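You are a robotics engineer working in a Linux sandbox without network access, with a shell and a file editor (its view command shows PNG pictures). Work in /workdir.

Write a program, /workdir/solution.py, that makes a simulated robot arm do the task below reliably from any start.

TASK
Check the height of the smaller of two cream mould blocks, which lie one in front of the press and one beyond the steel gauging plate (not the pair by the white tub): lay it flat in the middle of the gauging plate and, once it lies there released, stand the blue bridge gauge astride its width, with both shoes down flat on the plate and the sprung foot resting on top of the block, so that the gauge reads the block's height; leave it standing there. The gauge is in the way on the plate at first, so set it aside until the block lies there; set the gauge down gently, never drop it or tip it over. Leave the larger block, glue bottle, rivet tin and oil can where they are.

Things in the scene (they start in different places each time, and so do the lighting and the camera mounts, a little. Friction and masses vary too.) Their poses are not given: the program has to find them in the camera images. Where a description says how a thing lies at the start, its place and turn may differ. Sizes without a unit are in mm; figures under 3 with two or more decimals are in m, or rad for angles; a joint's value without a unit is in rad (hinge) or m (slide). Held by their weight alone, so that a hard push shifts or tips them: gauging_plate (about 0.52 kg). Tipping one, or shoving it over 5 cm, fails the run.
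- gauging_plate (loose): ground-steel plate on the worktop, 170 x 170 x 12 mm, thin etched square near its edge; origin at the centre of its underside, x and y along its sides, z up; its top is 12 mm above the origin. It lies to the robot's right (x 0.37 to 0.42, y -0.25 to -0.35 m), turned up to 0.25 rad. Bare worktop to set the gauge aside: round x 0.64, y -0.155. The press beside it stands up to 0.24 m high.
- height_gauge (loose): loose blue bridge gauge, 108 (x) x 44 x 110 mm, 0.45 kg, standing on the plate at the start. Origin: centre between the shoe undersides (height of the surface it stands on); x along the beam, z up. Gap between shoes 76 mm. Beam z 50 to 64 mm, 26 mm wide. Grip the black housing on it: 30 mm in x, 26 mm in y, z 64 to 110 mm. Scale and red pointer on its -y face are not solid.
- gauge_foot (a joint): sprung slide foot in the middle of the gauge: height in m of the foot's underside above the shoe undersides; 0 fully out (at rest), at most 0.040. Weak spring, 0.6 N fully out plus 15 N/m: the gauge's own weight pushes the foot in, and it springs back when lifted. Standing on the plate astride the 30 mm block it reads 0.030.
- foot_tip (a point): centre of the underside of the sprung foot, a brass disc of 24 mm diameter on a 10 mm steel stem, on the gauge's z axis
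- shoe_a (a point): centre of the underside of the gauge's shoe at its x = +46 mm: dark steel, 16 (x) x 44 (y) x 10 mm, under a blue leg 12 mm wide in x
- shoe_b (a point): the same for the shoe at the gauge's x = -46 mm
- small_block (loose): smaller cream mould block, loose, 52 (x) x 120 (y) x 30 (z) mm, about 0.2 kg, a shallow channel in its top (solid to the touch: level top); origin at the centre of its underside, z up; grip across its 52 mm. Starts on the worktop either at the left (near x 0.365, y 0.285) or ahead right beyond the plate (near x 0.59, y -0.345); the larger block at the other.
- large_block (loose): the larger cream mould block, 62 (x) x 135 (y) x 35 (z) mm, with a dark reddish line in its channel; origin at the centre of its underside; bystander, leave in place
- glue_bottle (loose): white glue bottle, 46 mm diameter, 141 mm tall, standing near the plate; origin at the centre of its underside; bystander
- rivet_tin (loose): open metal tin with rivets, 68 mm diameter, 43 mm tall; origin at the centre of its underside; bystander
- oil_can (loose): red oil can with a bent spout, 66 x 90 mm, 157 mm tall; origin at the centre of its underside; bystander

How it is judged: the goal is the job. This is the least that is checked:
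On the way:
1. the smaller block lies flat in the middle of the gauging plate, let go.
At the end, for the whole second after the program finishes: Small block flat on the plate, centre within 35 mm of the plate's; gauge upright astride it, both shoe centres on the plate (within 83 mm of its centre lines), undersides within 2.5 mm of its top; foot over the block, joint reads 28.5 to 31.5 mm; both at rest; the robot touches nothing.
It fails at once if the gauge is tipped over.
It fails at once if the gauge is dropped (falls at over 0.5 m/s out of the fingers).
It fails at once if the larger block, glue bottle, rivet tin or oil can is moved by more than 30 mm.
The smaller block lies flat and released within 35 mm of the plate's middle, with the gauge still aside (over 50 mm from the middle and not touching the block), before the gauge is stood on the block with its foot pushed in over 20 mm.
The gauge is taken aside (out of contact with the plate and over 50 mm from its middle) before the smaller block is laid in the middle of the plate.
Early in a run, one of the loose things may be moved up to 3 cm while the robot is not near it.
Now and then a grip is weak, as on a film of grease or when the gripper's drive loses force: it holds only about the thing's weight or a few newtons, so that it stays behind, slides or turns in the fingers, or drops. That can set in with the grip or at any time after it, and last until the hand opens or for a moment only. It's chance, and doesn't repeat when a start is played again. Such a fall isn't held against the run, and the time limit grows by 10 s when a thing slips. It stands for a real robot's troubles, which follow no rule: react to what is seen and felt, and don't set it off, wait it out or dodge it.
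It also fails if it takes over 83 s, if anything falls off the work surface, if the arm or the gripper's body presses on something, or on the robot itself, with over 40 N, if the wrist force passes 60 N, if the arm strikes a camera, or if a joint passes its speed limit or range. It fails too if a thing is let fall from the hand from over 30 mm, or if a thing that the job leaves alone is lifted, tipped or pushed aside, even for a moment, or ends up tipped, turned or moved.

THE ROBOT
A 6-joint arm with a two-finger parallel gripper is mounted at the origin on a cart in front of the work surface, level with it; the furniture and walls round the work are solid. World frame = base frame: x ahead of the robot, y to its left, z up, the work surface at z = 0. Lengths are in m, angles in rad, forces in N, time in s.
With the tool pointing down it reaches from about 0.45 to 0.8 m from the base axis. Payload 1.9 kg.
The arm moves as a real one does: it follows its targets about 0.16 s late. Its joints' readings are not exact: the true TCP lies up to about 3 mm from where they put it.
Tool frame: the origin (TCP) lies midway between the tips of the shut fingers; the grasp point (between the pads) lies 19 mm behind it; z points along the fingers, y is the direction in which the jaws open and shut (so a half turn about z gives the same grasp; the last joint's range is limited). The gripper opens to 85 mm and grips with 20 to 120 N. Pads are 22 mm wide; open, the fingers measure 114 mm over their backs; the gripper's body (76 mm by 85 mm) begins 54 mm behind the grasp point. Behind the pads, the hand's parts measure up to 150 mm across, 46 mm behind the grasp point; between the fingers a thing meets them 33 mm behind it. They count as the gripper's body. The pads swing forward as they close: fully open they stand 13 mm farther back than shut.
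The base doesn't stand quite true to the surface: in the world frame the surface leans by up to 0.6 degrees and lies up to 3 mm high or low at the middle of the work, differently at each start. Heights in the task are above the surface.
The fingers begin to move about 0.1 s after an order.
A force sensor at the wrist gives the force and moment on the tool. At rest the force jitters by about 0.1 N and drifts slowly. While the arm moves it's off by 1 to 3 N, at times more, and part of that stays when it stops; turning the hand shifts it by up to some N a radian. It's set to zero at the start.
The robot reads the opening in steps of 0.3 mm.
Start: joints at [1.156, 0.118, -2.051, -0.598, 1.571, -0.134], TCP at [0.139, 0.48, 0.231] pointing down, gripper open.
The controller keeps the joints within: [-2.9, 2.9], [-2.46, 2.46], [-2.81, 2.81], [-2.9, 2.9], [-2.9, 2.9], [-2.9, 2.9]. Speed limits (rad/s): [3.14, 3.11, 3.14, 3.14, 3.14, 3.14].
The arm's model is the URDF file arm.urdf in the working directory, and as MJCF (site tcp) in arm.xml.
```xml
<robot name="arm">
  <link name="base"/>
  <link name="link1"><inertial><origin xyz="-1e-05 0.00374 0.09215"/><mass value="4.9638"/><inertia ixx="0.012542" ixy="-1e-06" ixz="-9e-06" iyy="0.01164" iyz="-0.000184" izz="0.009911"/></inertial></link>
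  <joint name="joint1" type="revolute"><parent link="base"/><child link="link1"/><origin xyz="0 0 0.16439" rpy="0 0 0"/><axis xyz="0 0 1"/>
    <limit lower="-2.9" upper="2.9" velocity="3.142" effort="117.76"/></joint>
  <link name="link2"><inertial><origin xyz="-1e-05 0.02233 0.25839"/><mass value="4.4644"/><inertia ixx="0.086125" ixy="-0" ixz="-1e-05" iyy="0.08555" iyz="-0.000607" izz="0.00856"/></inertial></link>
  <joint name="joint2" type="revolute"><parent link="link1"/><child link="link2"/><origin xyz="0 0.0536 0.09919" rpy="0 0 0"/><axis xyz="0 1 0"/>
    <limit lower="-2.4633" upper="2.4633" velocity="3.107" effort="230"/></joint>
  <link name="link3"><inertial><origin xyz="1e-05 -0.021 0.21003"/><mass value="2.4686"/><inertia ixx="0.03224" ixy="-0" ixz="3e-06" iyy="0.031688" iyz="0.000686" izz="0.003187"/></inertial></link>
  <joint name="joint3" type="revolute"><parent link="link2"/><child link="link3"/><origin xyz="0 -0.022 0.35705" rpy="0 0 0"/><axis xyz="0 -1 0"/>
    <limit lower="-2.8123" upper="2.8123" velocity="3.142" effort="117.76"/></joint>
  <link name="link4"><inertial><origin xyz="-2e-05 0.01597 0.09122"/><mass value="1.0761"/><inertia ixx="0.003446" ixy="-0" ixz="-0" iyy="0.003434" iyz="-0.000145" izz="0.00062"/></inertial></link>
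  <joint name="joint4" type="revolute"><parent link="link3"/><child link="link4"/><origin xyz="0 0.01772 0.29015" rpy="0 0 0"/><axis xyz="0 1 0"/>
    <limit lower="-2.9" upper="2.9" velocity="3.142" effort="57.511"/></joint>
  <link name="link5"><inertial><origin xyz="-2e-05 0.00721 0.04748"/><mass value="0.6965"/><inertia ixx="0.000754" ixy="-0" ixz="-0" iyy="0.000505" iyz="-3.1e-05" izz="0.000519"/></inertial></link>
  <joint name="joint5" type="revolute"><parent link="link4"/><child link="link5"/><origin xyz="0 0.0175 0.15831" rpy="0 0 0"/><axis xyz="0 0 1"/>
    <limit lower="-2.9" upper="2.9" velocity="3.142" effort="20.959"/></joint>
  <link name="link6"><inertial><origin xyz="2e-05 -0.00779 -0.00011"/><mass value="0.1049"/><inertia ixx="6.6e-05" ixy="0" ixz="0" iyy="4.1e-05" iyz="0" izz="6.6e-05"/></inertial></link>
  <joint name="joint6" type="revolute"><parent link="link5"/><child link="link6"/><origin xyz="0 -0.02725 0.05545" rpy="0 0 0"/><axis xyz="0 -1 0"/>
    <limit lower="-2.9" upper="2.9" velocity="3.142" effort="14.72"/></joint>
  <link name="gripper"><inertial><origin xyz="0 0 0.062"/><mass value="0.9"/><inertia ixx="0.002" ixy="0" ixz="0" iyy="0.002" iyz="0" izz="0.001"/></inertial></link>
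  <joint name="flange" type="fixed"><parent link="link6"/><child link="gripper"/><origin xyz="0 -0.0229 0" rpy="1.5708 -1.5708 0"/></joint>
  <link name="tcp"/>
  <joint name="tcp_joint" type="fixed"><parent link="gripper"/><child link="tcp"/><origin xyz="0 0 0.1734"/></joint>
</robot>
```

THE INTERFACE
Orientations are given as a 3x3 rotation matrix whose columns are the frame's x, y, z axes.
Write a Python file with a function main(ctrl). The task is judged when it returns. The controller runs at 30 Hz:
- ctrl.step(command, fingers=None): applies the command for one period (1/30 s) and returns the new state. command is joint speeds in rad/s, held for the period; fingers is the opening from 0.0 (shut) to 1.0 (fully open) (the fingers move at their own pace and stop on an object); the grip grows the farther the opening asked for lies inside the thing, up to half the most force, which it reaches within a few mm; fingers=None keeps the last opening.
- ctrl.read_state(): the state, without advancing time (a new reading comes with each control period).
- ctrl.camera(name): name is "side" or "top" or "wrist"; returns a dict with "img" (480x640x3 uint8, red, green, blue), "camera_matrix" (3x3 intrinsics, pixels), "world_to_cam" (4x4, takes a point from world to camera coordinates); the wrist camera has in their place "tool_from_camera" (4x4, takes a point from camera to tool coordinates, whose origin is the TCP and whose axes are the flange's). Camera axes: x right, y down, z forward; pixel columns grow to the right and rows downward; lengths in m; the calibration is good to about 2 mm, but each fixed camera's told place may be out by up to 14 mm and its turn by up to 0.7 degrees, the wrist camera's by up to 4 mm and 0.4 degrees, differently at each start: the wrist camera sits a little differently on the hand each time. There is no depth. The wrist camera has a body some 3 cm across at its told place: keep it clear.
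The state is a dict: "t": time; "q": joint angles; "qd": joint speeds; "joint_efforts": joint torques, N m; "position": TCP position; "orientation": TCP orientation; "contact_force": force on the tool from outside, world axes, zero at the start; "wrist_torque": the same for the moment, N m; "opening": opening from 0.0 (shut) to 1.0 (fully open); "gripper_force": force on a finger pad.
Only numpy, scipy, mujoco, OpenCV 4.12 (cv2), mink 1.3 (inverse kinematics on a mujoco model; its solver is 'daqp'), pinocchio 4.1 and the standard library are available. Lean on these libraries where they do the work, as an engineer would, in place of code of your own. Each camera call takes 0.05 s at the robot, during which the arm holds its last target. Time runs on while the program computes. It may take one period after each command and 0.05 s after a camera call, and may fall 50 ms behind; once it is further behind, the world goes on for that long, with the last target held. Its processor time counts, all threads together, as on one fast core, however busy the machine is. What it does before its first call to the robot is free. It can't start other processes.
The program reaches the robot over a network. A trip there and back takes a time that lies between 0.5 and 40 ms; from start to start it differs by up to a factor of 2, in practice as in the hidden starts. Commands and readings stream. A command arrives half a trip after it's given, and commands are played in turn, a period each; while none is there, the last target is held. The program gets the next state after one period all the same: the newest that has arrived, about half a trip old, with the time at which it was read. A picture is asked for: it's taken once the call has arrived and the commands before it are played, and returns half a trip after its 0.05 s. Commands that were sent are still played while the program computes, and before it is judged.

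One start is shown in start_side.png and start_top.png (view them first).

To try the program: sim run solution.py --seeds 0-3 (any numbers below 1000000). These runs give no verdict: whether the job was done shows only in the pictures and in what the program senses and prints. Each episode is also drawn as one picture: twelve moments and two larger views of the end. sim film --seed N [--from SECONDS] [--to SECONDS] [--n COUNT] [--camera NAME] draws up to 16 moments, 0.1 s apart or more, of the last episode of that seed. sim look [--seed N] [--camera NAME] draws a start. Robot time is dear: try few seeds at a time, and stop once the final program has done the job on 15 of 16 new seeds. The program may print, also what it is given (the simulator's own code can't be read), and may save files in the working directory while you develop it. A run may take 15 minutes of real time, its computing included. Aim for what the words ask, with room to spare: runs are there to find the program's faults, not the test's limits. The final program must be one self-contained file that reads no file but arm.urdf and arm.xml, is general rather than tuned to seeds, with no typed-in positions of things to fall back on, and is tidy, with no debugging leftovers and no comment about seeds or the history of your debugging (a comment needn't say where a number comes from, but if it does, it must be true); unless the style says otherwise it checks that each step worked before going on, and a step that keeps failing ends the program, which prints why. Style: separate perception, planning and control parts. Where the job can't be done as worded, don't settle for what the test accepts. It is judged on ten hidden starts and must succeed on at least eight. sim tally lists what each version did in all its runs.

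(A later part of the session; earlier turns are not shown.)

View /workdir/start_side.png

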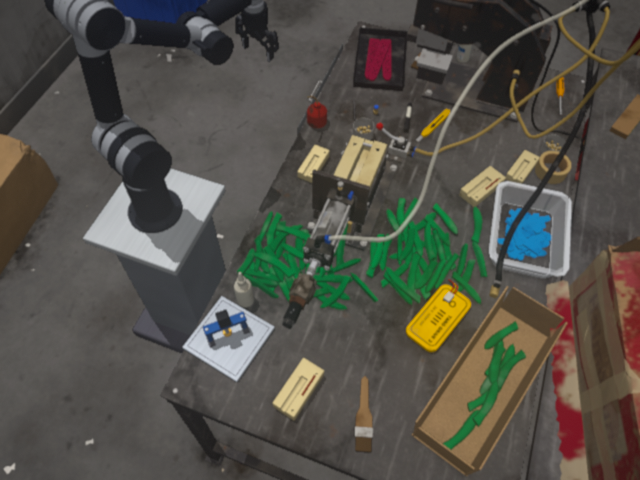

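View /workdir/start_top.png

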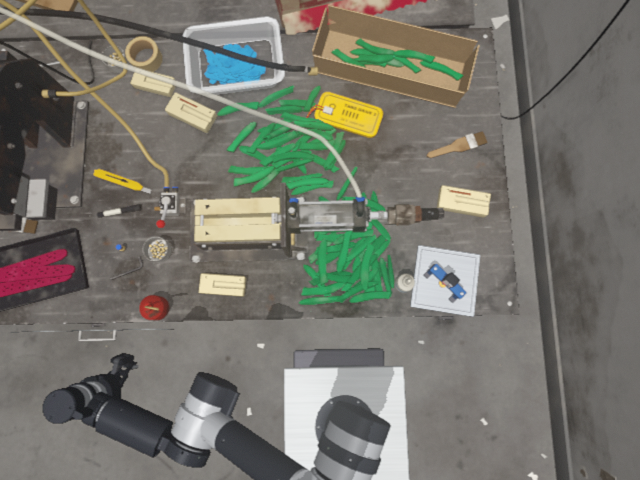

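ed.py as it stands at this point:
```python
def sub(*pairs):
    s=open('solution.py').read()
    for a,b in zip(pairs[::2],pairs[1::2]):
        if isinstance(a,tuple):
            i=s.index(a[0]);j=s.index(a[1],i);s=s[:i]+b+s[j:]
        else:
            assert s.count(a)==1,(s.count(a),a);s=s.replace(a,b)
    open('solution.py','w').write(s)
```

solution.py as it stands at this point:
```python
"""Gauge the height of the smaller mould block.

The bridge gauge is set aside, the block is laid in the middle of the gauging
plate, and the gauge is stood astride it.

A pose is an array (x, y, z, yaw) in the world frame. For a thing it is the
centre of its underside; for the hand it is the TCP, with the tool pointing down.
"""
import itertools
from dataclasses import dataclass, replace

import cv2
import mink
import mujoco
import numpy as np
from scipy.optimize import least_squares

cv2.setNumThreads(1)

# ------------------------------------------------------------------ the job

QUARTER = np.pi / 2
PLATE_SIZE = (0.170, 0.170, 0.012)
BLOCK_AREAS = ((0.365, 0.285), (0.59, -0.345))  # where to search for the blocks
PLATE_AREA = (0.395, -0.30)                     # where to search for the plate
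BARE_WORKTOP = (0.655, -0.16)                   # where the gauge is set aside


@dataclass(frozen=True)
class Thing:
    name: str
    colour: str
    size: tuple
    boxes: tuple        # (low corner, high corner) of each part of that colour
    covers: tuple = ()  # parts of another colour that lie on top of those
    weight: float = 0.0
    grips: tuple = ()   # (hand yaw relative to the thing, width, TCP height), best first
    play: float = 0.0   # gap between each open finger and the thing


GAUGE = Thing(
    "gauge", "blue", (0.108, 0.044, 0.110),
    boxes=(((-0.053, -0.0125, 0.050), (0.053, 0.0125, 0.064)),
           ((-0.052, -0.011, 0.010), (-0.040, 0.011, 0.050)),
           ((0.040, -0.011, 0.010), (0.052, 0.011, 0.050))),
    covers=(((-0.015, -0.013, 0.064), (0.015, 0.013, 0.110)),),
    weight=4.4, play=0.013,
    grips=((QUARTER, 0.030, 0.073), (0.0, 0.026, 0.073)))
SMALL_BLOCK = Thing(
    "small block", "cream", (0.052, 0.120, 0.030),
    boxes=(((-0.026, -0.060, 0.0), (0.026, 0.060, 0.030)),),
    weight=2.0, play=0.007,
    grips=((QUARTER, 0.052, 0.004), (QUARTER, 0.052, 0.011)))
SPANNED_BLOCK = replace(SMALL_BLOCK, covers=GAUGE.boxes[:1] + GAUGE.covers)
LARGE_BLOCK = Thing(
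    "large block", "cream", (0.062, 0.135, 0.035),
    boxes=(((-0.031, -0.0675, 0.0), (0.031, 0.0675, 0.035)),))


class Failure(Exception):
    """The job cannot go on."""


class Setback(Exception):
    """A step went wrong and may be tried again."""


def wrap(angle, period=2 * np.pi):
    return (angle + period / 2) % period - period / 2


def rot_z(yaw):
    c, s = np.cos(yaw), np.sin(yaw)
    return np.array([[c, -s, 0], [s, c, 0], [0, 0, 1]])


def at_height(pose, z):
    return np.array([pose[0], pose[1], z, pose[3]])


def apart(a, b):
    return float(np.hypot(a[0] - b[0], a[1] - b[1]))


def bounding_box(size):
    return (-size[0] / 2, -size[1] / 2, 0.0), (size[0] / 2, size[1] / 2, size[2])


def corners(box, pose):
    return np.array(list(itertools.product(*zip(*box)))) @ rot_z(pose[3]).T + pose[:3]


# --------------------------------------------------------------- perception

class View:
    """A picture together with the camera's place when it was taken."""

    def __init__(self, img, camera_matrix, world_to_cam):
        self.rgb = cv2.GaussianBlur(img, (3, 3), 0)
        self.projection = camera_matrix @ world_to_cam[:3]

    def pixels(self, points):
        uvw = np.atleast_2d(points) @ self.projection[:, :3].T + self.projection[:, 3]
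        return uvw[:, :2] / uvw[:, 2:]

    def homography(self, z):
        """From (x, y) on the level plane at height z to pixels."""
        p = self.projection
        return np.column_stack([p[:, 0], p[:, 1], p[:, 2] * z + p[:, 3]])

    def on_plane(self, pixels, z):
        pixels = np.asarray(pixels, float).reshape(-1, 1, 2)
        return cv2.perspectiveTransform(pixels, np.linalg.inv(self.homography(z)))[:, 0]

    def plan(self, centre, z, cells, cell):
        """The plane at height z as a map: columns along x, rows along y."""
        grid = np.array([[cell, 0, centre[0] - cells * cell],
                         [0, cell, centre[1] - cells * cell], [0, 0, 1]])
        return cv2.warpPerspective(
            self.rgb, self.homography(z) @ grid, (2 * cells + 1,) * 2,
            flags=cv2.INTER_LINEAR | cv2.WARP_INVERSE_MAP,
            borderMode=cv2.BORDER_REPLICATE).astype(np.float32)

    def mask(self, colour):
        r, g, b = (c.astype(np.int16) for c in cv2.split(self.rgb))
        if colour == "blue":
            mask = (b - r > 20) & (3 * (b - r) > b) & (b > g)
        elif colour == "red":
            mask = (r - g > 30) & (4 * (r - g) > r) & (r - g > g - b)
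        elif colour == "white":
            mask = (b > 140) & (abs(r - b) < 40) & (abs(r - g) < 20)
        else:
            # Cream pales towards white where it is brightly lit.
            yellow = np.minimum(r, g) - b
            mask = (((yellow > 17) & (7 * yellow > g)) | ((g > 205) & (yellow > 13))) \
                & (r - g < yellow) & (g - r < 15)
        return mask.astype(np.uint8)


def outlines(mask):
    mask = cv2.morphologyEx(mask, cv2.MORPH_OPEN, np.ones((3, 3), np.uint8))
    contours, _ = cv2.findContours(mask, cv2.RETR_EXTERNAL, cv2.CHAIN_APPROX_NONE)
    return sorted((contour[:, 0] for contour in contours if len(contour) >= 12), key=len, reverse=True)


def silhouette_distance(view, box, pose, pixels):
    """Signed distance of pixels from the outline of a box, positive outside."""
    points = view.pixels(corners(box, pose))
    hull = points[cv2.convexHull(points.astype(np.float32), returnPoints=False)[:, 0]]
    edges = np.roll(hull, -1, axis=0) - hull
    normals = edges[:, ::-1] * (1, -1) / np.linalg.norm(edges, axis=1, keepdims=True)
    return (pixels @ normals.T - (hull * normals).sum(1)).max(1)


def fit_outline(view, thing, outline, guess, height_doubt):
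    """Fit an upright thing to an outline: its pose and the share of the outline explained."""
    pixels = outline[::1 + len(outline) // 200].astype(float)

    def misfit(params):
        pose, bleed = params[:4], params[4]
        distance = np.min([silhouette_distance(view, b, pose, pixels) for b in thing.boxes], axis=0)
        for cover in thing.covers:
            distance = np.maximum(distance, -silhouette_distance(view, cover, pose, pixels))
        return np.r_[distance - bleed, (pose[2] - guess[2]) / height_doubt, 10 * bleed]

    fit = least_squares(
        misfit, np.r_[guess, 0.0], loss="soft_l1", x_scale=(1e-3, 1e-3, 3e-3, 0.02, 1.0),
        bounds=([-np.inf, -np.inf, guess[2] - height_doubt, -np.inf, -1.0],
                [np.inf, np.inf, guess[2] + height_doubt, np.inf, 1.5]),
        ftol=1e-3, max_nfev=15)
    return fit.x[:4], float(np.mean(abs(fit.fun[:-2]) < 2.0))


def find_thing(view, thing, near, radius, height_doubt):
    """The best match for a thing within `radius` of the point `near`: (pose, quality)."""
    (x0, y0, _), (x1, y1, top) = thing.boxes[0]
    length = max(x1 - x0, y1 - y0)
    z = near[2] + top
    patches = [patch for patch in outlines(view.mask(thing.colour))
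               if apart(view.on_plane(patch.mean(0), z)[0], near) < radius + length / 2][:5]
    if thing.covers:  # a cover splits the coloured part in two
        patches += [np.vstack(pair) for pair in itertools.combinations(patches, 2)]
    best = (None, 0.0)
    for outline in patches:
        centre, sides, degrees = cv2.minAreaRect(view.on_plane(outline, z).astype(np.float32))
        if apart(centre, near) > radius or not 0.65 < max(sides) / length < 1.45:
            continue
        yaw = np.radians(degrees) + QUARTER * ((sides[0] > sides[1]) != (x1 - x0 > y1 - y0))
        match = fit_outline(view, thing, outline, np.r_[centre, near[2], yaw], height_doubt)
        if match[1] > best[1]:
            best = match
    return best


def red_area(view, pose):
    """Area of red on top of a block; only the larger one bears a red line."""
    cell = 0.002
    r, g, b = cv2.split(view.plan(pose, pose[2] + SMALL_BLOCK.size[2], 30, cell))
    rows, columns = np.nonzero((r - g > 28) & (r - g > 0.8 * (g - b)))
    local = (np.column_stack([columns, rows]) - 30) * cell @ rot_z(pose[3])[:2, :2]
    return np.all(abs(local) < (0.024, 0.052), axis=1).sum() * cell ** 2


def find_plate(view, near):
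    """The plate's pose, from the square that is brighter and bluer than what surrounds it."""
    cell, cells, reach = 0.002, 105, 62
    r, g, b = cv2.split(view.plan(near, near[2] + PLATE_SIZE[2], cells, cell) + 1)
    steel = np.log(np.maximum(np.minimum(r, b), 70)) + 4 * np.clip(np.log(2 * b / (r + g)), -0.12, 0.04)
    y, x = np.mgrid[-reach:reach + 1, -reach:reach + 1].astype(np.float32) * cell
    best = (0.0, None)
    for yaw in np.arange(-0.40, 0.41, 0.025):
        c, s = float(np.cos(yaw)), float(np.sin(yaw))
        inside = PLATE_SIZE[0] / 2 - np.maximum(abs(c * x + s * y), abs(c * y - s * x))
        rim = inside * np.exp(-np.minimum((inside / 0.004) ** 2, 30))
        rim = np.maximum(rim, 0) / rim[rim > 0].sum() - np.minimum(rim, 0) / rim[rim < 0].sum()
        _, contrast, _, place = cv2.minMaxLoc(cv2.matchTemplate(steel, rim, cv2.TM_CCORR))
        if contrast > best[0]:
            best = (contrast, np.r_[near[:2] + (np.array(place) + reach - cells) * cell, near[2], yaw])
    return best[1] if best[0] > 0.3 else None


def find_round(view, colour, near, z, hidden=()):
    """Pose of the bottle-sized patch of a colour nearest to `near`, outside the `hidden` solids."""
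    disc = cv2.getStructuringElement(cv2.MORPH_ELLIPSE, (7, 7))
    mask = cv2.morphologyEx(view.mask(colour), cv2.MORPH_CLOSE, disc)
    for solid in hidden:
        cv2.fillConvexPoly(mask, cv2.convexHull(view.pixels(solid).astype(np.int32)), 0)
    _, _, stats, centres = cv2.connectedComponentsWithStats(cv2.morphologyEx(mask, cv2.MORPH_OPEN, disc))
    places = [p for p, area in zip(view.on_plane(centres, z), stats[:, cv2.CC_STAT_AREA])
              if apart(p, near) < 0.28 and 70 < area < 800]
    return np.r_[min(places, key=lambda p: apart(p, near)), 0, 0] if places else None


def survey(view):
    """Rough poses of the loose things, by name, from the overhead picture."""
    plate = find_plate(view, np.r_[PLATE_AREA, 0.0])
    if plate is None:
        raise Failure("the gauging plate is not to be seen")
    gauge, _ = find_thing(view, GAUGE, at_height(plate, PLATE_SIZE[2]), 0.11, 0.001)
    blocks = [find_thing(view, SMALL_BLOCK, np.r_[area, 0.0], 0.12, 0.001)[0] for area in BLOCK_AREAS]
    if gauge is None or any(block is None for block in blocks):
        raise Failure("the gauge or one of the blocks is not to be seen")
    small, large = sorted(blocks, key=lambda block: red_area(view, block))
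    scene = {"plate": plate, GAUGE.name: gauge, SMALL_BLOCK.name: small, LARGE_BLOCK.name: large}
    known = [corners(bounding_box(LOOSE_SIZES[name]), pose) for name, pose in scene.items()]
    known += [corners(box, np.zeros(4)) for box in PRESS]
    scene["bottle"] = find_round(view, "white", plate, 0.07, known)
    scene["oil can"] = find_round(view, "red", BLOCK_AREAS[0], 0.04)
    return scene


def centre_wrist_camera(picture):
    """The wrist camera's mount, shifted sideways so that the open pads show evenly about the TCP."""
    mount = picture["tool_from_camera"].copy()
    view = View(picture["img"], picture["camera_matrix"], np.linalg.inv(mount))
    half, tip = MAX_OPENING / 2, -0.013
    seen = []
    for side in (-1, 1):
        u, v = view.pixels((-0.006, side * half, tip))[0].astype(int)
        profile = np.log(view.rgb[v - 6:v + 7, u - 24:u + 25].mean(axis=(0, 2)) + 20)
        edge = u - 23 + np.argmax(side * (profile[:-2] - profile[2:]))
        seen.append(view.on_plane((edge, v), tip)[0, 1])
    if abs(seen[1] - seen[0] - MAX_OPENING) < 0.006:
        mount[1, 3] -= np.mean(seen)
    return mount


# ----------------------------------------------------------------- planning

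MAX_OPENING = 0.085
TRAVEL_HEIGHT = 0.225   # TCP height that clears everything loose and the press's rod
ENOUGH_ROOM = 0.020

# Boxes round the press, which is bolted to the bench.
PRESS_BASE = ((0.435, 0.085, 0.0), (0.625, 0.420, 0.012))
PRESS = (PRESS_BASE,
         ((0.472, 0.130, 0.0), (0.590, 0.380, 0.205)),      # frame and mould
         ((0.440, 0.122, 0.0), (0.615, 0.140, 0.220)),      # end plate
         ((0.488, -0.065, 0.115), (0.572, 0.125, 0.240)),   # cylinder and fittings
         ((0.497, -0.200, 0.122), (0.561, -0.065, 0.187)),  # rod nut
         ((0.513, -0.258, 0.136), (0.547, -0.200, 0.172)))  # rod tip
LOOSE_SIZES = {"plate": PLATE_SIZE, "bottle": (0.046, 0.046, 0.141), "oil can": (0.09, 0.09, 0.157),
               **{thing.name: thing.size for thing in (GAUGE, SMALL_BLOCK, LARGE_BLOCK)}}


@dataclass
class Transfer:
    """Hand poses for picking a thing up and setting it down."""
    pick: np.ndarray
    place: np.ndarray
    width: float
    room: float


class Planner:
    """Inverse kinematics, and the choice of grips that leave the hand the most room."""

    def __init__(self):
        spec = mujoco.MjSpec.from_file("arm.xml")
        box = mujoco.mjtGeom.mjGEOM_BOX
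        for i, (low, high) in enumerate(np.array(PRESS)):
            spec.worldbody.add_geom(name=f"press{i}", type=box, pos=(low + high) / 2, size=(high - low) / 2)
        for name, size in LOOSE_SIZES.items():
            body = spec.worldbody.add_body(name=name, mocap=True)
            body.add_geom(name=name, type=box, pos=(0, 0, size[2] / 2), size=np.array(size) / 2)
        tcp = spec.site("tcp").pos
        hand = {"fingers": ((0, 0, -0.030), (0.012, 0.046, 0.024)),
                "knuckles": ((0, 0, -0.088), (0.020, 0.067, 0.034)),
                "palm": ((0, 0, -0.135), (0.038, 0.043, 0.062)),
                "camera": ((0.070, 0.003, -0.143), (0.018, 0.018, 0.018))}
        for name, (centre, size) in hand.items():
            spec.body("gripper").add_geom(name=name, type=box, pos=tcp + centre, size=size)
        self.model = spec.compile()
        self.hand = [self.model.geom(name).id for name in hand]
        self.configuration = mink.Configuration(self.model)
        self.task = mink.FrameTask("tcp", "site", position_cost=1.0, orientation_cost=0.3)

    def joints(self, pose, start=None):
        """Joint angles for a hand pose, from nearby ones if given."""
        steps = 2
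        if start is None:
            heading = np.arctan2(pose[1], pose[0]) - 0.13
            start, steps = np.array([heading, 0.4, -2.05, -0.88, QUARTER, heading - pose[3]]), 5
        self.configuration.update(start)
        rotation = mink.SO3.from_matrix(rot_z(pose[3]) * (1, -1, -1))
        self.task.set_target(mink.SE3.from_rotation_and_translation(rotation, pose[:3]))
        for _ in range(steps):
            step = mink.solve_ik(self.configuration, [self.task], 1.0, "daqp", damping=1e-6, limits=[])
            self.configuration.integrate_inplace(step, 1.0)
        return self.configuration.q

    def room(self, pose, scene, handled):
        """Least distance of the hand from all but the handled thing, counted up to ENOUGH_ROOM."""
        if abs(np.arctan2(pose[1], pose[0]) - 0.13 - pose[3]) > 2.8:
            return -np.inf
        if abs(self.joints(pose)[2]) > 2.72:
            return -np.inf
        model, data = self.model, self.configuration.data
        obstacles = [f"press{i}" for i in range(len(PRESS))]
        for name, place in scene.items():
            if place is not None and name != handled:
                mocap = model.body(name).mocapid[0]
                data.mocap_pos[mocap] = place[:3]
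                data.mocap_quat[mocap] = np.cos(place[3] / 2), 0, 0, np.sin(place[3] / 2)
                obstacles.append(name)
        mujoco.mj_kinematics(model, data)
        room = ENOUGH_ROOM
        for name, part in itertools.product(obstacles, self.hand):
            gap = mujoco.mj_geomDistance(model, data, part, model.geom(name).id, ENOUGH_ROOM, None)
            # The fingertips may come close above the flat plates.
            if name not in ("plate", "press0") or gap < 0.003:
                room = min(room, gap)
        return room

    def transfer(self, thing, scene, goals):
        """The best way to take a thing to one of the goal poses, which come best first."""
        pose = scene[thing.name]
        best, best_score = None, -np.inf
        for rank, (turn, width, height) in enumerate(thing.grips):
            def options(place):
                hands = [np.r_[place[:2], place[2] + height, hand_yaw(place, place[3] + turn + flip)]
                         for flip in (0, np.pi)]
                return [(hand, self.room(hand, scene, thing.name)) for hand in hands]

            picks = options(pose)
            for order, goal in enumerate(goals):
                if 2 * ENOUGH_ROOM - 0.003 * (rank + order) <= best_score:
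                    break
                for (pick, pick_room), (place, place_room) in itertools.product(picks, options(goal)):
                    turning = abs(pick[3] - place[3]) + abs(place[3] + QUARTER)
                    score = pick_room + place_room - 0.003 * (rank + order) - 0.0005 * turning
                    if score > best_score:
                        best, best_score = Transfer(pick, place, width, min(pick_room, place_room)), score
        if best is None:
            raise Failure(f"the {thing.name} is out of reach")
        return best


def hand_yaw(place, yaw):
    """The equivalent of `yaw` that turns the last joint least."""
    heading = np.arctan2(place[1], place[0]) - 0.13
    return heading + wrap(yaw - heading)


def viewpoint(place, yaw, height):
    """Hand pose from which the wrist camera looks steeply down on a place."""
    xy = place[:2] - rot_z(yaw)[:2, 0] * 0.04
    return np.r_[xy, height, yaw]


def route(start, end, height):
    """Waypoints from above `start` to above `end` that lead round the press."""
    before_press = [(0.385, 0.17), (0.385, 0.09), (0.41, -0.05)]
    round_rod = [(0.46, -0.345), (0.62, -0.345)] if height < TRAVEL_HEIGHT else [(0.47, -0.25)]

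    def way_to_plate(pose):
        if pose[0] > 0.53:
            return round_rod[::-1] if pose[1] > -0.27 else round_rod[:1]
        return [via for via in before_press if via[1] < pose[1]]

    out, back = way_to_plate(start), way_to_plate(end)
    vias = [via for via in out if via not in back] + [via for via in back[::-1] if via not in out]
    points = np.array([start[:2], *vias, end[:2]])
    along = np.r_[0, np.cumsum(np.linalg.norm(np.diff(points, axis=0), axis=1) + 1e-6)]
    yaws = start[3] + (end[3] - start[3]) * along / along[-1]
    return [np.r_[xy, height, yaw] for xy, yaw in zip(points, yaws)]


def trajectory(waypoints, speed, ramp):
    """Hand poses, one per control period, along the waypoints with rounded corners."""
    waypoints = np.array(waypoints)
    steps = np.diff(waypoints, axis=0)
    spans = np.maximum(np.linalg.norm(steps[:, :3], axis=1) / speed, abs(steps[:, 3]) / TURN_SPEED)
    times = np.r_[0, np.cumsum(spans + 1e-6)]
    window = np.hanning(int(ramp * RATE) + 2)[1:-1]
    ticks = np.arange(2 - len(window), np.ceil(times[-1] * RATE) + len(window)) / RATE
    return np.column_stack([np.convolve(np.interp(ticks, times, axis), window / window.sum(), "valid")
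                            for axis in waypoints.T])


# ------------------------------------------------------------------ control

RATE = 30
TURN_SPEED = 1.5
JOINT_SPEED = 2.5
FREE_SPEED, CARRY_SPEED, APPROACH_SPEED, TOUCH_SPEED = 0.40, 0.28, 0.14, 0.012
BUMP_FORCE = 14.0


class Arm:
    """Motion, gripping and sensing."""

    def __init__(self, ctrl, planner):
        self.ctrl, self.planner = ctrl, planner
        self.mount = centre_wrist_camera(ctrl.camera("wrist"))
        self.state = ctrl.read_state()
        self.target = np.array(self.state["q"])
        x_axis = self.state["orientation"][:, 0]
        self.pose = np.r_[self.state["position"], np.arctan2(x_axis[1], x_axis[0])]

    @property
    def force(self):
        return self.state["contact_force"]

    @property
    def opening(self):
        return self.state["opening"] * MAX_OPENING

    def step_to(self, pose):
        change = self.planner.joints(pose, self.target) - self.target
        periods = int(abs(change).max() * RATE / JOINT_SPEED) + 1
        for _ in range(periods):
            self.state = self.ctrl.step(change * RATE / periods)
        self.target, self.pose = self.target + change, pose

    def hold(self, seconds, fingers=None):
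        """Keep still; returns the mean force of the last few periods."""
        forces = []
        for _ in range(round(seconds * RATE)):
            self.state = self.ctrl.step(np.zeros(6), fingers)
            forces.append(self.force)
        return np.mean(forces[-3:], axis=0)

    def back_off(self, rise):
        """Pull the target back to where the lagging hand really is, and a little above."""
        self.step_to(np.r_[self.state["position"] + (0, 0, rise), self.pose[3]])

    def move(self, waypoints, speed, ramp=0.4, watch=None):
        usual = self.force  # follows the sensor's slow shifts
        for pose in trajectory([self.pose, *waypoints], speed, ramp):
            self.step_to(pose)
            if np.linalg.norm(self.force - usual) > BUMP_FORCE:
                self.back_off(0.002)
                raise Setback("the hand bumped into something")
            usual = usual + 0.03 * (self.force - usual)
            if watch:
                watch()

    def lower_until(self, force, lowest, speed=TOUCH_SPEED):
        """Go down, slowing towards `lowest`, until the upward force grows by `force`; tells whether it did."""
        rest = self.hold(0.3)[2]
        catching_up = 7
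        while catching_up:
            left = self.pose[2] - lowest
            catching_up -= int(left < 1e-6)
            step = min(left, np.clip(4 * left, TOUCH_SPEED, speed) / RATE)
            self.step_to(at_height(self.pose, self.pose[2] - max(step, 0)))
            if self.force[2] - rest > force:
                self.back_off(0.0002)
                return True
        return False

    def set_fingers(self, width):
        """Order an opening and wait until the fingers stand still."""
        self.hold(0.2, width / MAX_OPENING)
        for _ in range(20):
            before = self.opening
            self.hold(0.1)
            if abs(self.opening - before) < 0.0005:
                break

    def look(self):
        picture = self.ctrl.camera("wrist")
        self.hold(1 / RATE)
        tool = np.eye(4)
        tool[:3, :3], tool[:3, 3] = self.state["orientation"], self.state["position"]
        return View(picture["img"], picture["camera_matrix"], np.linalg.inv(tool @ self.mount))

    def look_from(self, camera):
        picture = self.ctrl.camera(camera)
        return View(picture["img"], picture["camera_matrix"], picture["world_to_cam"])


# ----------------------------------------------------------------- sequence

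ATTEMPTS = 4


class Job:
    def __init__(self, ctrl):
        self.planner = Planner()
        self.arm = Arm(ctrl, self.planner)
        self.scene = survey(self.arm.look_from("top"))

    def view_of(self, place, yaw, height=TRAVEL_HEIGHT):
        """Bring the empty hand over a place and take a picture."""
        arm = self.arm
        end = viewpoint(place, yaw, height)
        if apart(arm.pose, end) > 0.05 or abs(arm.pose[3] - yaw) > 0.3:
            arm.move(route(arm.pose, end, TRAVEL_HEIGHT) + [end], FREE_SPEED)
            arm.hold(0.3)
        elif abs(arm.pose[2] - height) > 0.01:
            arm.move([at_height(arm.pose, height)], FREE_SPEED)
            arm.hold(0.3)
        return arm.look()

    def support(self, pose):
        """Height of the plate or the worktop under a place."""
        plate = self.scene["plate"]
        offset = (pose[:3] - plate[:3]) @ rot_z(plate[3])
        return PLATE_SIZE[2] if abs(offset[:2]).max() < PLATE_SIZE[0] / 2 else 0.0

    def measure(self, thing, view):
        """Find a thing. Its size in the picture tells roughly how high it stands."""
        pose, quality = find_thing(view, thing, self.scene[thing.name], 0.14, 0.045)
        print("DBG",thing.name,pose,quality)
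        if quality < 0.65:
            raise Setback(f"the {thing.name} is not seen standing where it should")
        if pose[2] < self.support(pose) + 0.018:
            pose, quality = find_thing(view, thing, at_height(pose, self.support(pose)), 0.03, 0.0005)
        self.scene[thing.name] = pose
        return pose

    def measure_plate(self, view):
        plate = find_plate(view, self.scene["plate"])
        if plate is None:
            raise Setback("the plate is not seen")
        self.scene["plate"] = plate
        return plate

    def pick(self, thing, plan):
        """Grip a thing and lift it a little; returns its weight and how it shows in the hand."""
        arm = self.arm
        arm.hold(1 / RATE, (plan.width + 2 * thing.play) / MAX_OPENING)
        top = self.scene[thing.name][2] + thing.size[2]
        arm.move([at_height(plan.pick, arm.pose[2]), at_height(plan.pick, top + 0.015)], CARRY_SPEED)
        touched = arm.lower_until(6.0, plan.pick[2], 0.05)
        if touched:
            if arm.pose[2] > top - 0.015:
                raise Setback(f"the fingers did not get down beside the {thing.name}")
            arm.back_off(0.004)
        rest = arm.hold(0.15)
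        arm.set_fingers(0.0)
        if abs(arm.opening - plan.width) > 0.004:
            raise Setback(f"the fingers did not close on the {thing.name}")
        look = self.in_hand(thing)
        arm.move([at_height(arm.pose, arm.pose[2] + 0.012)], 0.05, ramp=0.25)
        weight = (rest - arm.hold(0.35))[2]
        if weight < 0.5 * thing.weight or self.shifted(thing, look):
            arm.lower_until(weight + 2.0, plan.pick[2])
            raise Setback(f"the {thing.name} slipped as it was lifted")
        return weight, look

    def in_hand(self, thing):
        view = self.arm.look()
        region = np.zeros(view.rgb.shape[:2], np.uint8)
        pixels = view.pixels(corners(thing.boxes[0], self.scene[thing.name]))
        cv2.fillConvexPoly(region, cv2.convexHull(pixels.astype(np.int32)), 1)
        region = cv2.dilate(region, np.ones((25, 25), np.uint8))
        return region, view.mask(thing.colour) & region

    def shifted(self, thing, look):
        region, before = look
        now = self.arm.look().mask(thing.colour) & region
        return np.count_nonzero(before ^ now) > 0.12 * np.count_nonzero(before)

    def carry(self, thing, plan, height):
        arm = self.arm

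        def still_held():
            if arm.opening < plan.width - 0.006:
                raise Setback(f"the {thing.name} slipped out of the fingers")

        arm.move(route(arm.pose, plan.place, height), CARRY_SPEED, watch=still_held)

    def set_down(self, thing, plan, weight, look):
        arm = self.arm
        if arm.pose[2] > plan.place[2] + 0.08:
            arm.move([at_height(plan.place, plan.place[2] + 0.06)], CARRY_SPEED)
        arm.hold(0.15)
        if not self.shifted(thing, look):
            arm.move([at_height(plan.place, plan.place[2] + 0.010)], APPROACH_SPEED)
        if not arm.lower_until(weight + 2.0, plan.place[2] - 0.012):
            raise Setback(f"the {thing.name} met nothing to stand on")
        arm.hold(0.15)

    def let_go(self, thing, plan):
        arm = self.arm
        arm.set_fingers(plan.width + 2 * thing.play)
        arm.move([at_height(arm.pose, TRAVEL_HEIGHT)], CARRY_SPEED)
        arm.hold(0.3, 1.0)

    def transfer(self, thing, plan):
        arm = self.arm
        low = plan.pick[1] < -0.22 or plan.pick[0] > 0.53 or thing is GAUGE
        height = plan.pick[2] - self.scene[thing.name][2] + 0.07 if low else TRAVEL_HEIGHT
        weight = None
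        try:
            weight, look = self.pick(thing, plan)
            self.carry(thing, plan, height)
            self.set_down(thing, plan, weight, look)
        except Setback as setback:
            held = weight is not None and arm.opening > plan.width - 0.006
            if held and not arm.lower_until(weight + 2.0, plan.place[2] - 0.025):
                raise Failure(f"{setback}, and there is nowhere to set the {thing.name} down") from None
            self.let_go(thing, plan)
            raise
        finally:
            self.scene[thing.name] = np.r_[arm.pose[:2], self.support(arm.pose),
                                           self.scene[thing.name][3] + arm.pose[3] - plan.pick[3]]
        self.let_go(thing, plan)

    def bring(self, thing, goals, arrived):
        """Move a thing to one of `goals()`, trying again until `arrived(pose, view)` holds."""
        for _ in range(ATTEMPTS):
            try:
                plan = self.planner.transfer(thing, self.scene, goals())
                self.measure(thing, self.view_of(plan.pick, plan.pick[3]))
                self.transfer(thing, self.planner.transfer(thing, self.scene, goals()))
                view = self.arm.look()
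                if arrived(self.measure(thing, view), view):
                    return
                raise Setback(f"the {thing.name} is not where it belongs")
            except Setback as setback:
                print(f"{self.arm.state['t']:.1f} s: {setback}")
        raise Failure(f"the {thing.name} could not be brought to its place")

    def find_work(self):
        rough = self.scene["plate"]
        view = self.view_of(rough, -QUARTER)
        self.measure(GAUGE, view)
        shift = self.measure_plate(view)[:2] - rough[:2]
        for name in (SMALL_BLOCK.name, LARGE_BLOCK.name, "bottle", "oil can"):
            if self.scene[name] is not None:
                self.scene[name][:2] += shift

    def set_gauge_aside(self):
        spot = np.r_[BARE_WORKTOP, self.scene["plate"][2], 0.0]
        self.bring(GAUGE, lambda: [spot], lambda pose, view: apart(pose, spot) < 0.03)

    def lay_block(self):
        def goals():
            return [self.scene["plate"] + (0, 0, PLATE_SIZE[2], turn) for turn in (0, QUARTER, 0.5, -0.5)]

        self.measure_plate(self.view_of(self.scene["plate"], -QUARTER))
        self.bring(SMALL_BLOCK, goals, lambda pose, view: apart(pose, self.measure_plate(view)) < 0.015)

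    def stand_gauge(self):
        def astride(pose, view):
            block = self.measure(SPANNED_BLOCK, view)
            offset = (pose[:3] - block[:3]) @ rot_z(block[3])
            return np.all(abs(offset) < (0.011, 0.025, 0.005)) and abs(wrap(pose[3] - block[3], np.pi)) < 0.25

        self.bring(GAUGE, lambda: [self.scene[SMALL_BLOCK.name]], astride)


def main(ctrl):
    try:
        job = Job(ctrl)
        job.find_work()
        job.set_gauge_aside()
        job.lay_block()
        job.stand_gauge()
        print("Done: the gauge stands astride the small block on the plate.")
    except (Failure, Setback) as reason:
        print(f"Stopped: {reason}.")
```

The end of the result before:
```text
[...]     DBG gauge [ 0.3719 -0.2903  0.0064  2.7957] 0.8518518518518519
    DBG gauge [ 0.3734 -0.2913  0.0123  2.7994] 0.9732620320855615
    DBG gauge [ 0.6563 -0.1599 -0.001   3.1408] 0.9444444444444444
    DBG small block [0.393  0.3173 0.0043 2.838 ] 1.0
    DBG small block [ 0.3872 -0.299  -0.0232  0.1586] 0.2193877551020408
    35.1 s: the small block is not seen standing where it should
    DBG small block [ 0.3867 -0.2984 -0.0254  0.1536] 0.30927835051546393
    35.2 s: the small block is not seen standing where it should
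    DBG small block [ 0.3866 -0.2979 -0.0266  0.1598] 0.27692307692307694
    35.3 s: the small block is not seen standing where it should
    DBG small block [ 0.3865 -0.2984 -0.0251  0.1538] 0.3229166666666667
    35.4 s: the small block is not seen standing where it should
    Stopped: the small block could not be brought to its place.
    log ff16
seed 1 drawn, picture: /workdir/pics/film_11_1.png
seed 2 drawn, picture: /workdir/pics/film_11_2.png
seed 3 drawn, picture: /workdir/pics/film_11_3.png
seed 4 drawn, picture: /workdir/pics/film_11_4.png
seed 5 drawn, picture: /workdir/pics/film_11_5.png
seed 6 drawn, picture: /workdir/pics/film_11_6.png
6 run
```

```bash
cd /workdir; cat > msk.py <<'E'
import pickle,numpy as np,cv2,sys
from solution import *
out=[]
for a in sys.argv[1:]:
    h,t=a.split(':');L=pickle.load(open(f'data/{h}.pkl','rb'));n,s,c=min(L['c'],key=lambda c:abs(c[1]['t']-float(t)))
    v=View(c['img'],np.eye(3),np.eye(4));im=c['img'][...,::-1].copy()
    cv2.drawContours(im,cv2.findContours(v.mask('cream'),cv2.RETR_LIST,1)[0],-1,(255,0,255))
    r,g,b=v.rgb.astype(int).transpose(2,0,1);y=np.minimum(r,g)-b
    out.append(np.vstack([im,cv2.applyColorMap(np.clip(y*5+50,0,255).astype(np.uint8),cv2.COLORMAP_TURBO)]))
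    for row in(150,230):print(a,[tuple(map(int,x)) for x in v.rgb[row,190:420:16]])
cv2.imwrite('m.png',np.hstack(out))
E
python msk.py b902:19.5 d89d:33.5 ff16:35.1; sim tally
```

View /workdir/m.png

```text
b902:19.5 [(93, 85, 79), (97, 90, 81), (112, 103, 89), (122, 111, 95), (241, 227, 184), (195, 179, 138), (234, 219, 176), (238, 223, 180), (115, 101, 79), (125, 112, 95), (116, 106, 92), (112, 104, 92), (110, 103, 93), (107, 101, 91), (93, 89, 80)]
b902:19.5 [(115, 107, 95), (114, 105, 93), (94, 89, 80), (102, 95, 85), (109, 101, 90), (110, 101, 89), (116, 107, 93), (118, 108, 94), (102, 91, 78), (101, 92, 81), (102, 94, 83), (100, 93, 84), (98, 92, 83), (83, 77, 70), (122, 116, 106)]
d89d:33.5 [(108, 105, 98), (190, 187, 194), (191, 189, 194), (190, 187, 194), (189, 187, 192), (180, 177, 182), (204, 205, 184), (158, 149, 118), (137, 129, 102), (174, 164, 131), (143, 139, 144), (144, 141, 147), (193, 191, 197), (192, 190, 196), (191, 189, 195)]
d89d:33.5 [(102, 100, 94), (108, 105, 99), (159, 156, 162), (171, 169, 174), (172, 169, 174), (171, 168, 173), (204, 204, 167), (189, 179, 144), (142, 134, 105), (147, 138, 109), (188, 186, 191), (171, 167, 174), (149, 146, 152), (136, 134, 139), (84, 81, 79)]
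ff16:35.1 [(97, 95, 90), (193, 194, 193), (193, 193, 193), (193, 195, 193), (193, 194, 193), (194, 194, 193), (194, 195, 174), (181, 174, 138), (185, 177, 141), (194, 194, 167), (151, 150, 154), (190, 188, 191), (187, 184, 189), (187, 185, 189), (189, 186, 191)]
ff16:35.1 [(92, 90, 85), (95, 93, 90), (184, 182, 187), (183, 182, 186), (182, 180, 184), (183, 181, 185), (153, 145, 113), (134, 127, 98), (141, 134, 104), (162, 155, 121), (132, 130, 134), (132, 131, 134), (137, 135, 139), (138, 136, 139), (107, 105, 107)]
version 1, probe0.py: 1 runs, on seeds 0; peak wrist force 0 N, highest fall 0 mm, largest shift of a thing to be left alone 0 mm
version 2, probe1.py: 2 runs, on seeds 4-5; peak wrist force 1 N, highest fall 0 mm, largest shift of a thing to be left alone 0 mm
version 3, dev.py: 1 runs, on seeds 0; peak wrist force 2 N, highest fall 0 mm, largest shift of a thing to be left alone 0 mm
version 4, dev.py: 1 runs, on seeds 0; peak wrist force 10 N, highest fall 0 mm, largest shift of a thing to be left alone 0 mm
version 5, dev.py: 6 runs, on seeds 1-6; peak wrist force 14 N, highest fall 0 mm, largest shift of a thing to be left alone 0 mm
The program as it stands hasn't run.
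```

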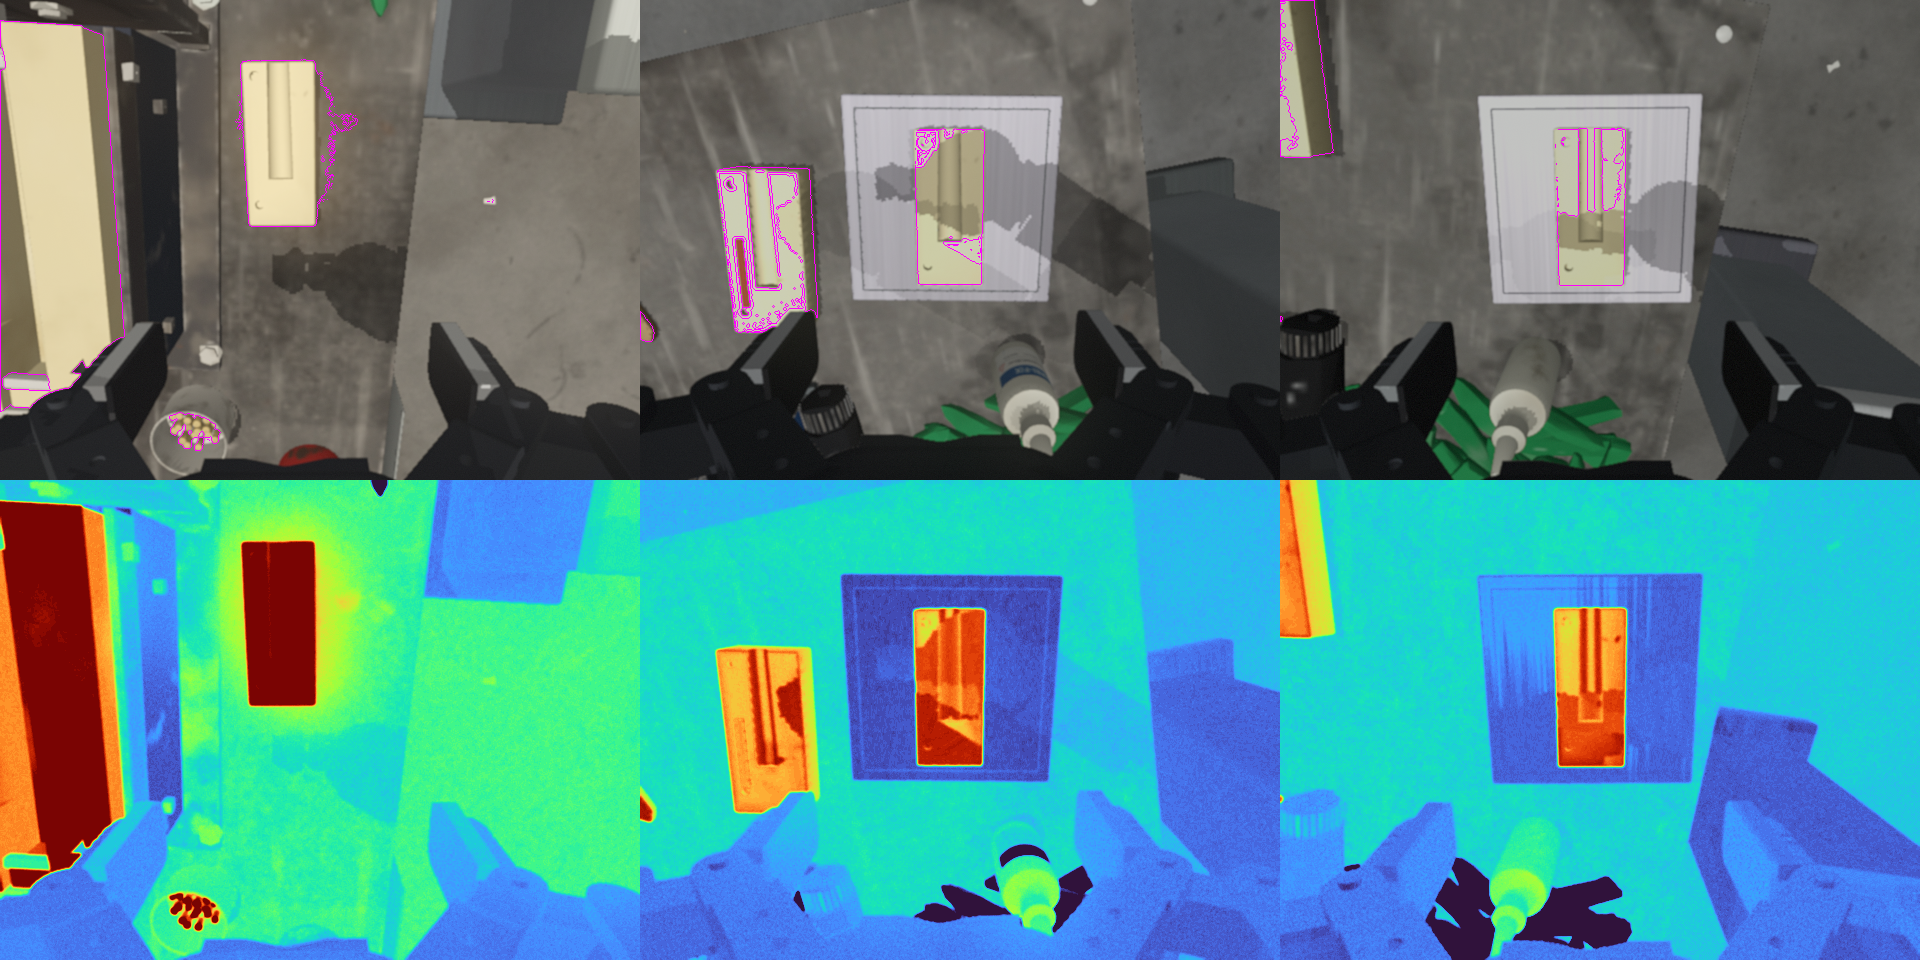

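```bash
cd /workdir; python - <<'E'
from ed import sub
sub(('    def mask(self','def outlines'),'''    def tint(self, colour):
        """How strongly each pixel shows a colour."""
        r, g, b = cv2.split(self.rgb.astype(np.float32))
        if colour == "blue":
            return np.maximum(100 * (b - r) / (b + 25), 0) * (b > g)
        if colour == "red":
            return 100 * (r - g) / (r + 25) * (r - g > g - b)
        if colour == "white":
            return b * (abs(r - b) < 40) * (abs(r - g) < 20)
        return np.clip(np.minimum(r, g) - b, 0, 50)

    def masks(self, colour):
        tint = self.tint(colour)
        return [(tint > level).astype(np.uint8) for level in TINT_LEVELS[colour]]


''',
'class View:','''# The level that sets a thing off from its surroundings depends on the light, so several are tried.
TINT_LEVELS = {"cream": (10, 14, 18, 23, 29), "blue": (20, 30), "red": (22,), "white": (140,)}


class View:''',
'float(np.mean(abs(fit.fun[:-2]) < 2.0))','float(np.mean(np.exp(-(fit.fun[:-2] / 2.5) ** 2)))',
('    patches = [patch','    best = (None'),'''    candidates = []
    for mask in view.masks(thing.colour):
        patches = [patch for patch in outlines(mask)[:30]
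                   if apart(view.on_plane(patch.mean(0), z)[0], near) < radius + length / 2][:4]
        candidates += patches
        if thing.covers:  # a cover splits the coloured part in two
            candidates += [np.vstack(pair) for pair in itertools.combinations(patches, 2)]
''',
'for outline in patches:','for outline in candidates:',
'view.mask(colour), cv2.MORPH_CLOSE','view.masks(colour)[0], cv2.MORPH_CLOSE',
'def centre_wrist_camera','''class HeldLook:
    """The edges of a thing as the wrist camera saw them when it was gripped."""

    def __init__(self, view, thing, pose):
        self.colour = thing.colour
        rim = np.zeros(view.rgb.shape[:2], np.uint8)
        hull = cv2.convexHull(view.pixels(corners(thing.boxes[0], pose)).astype(np.int32))
        self.rim = cv2.polylines(rim, [hull], True, 1, thickness=36) > 0
        self.reference = self.edges(view)

    def edges(self, view):
        tint = cv2.GaussianBlur(view.tint(self.colour), (0, 0), 2.0)
        slopes = np.r_[cv2.Sobel(tint, -1, 1, 0)[self.rim], cv2.Sobel(tint, -1, 0, 1)[self.rim]]
        return slopes / (np.linalg.norm(slopes) + 1e-6)

    def likeness(self, view):
        return float(self.reference @ self.edges(view))


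def centre_wrist_camera''',
('    def in_hand','    def carry'),'''    def shifted(self, look):
        return look.likeness(self.arm.look()) < 0.7

''',
'self.in_hand(thing)','HeldLook(arm.look(), thing, self.scene[thing.name])',
'or self.shifted(thing, look)','or self.shifted(look)','not self.shifted(thing, look)','not self.shifted(look)')
E
sed -i "s/(Job, 'shifted')/(HeldLook, 'likeness')/" wrap.txt
cat > replay.py <<'E'
import pickle,numpy as np,cv2,sys,time,glob
from solution import *
np.set_printoptions(precision=4,suppress=True,linewidth=170)
for f in sorted(glob.glob('data/????.pkl')):
    L=pickle.load(open(f,'rb'));M=centre_wrist_camera(L['c'][0][2]);t=L['c'][1][2]
    t0=time.time();sc=survey(View(t['img'],t['camera_matrix'],t['world_to_cam']));print(f,M[1,3],sc['small block'],sc['bottle'],sc['oil can'],round(time.time()-t0,2))
    ref=None
    for n,s,c in L['c'][2:]:
        if n!='wrist':continue
        T=np.eye(4);T[:3,:3]=s['orientation'];T[:3,3]=s['position'];v=View(c['img'],c['camera_matrix'],np.linalg.inv(T@M))
        if s['opening']>.9:
            ref=None
            for th in(GAUGE,SMALL_BLOCK):
                t0=time.time();r=find_thing(v,th,np.r_[s['position'][:2],0.005],.07,.045)
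                if r[1]:print(f"  {s['t']:.0f}{th.name[0]} q{r[1]:.2f} z{r[0][2]*1000:.0f} {time.time()-t0:.2f}s",end='')
        else:
            th=GAUGE if s['opening']<.45 else SMALL_BLOCK
            if ref is None: ref=HeldLook(v,th,np.r_[s['position']-(0,0,th.grips[0][2]),np.arctan2(T[1,0],T[0,0])+QUARTER])
            else: print(f'  [{ref.likeness(v):.2f}]',end='')
    print()
    for e in L['e']:
        if e[1]=='lower_until':print(e[2][0][0],round(e[2][1][2],4),end='; ')
        if e[1]=='transfer' and 'room=0.02)' not in e[2][0]:print(e[2][0])
    print([round(s['t'],1) for a,s in zip(L['s'],L['s'][3:]) if 0<s['gripper_force']<50 and 0<a['gripper_force']<50])
E
python replay.py
```

```text
data/0f1a.pkl 0.0017175295125768722 [ 0.5103 -0.3839 -0.0001  2.515 ] [ 0.3838 -0.1631  0.      0.    ] [0.335  0.5123 0.     0.    ] 0.19
  3g q0.93 z3 0.04s  3g q0.93 z2 0.05s  [1.00]  [0.99]  14g q0.84 z-9 0.04s  17s q0.98 z-8 0.04s  [0.99]  [0.95]  26s q0.99 z-0 0.03s  28g q0.92 z-8 0.02s  [1.00]  [0.98]  39g q0.80 z0 0.05s
F 0.085; T 0.0742; F 0.0109; T 0.0246; F 0.0732; T 0.0845; []
data/2b40.pkl 0.0015527370175765888 [0.3556 0.2741 0.0001 2.8837] [ 0.4194 -0.2018  0.      0.    ] [0.3244 0.4929 0.     0.    ] 0.12
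  3g q0.93 z9 0.04s  4g q0.91 z9 0.05s  [0.99]  [0.98]  15g q0.87 z-1 0.03s  19s q0.98 z6 0.02s  [1.00]  [0.96]  32s q0.99 z11 0.02s  33g q0.94 z-1 0.02s  [1.00]  [0.98]  44g q0.81 z7 0.12s
F 0.0829; T 0.073; F 0.0036; T 0.014; F 0.071; T 0.0832; []
data/b902.pkl 0.005508996795617353 [0.3591 0.242  0.0001 0.0569] [ 0.3479 -0.1461  0.      0.    ] [0.3428 0.5475 0.     0.    ] 0.12
  3g q0.97 z10 0.07s  5g q0.92 z11 0.02s  [1.00]  [0.98]  16g q0.87 z-5 0.03s  19s q0.98 z-2 0.03s  20s q0.98 z-1 0.03s  20s q0.98 z-2 0.03s  20s q0.98 z-2 0.03s
F 0.085; T 0.0714; []
data/bcf7.pkl 0.0025418272177878567 [ 0.6014 -0.3531 -0.      2.7403] [ 0.4137 -0.1807  0.      0.    ] [0.3588 0.4678 0.     0.    ] 0.14
  3g q0.93 z4 0.02s  5g q0.90 z2 0.02s  [1.00]  [0.99]  15g q0.89 z-4 0.02s  18s q0.98 z-3 0.03s  [1.00]  [0.97]  29s q0.98 z6 0.02s  31g q0.93 z-3 0.02s  [1.00]  [0.97]  41g q0.82 z1 0.02s
F 0.085; T 0.0769; F 0.0041; T 0.0145; F 0.0732; T 0.0824; []
data/c893.pkl 0.002212074771288391 [ 0.6576 -0.2642  0.0002  2.7098] [ 0.4072 -0.1556  0.      0.    ] [0.3281 0.5083 0.     0.    ] 0.13
  3g q0.94 z3 0.02s  4g q0.90 z1 0.02s  [1.00]  [0.97]  15g q0.86 z-8 0.03s  18g q0.80 z-6 0.03s  18s q0.98 z-4 0.03s  [0.99]  [0.97]  28s q0.99 z4 0.02s  30g q0.91 z-6 0.02s  [1.00]  [0.99]  41g q0.80 z1 0.03s
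F 0.0851; T 0.0753; Transfer(pick=array([ 0.6604, -0.2517,  0.0035, -2.0079]), place=array([ 0.393 , -0.344 ,  0.016 , -1.6208]), width=0.052, room=0.01772954000824694)
F 0.0041; T 0.0156; F 0.0732; T 0.0838; []
data/d89d.pkl 0.0027064940234655423 [ 0.3728  0.3284 -0.0002  3.1036] [ 0.4005 -0.1615  0.      0.    ] [0.3311 0.4977 0.     0.    ] 0.13
  3g q0.95 z8 0.02s  3g q0.95 z8 0.02s  [1.00]  [0.98]  14g q0.88 z-5 0.02s  18s q0.98 z-0 0.02s  [0.99]  [0.94]  34s q0.98 z9 0.02s  35g q0.92 z-5 0.02s  [1.00]  [0.98]  46g q0.83 z8 0.03s
F 0.0851; T 0.072; Transfer(pick=array([ 0.3898,  0.3183,  0.0108, -1.648 ]), place=array([ 0.443 , -0.324 ,  0.023 , -1.7708]), width=0.052, room=0.01388502591765506)
Transfer(pick=array([ 0.3991,  0.3162,  0.0108, -1.6015]), place=array([ 0.443 , -0.324 ,  0.023 , -1.7708]), width=0.052, room=0.005365669666128726)
F 0.0112; T 0.0247; F 0.0732; T 0.0871; []
data/ff16.pkl 0.001552792993763041 [0.3665 0.3149 0.     2.849 ] [ 0.4246 -0.1682  0.      0.    ] [0.35   0.4701 0.     0.    ] 0.12
  3g q0.83 z10 0.02s  4g q0.90 z12 0.02s  [0.99]  [0.98]  15g q0.85 z-0 0.03s  19s q0.99 z6 0.03s  [0.99]  [0.94]  35s q0.98 z13 0.03s  35s q0.99 z11 0.03s  35s q0.99 z11 0.03s  35s q0.99 z11 0.03s
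F 0.0856; T 0.0721; Transfer(pick=array([ 0.3934,  0.3175,  0.0115, -1.8747]), place=array([ 0.389 , -0.312 ,  0.023 , -1.4208]), width=0.052, room=0.008713645116519942)
F 0.0119; T 0.0235; []
```

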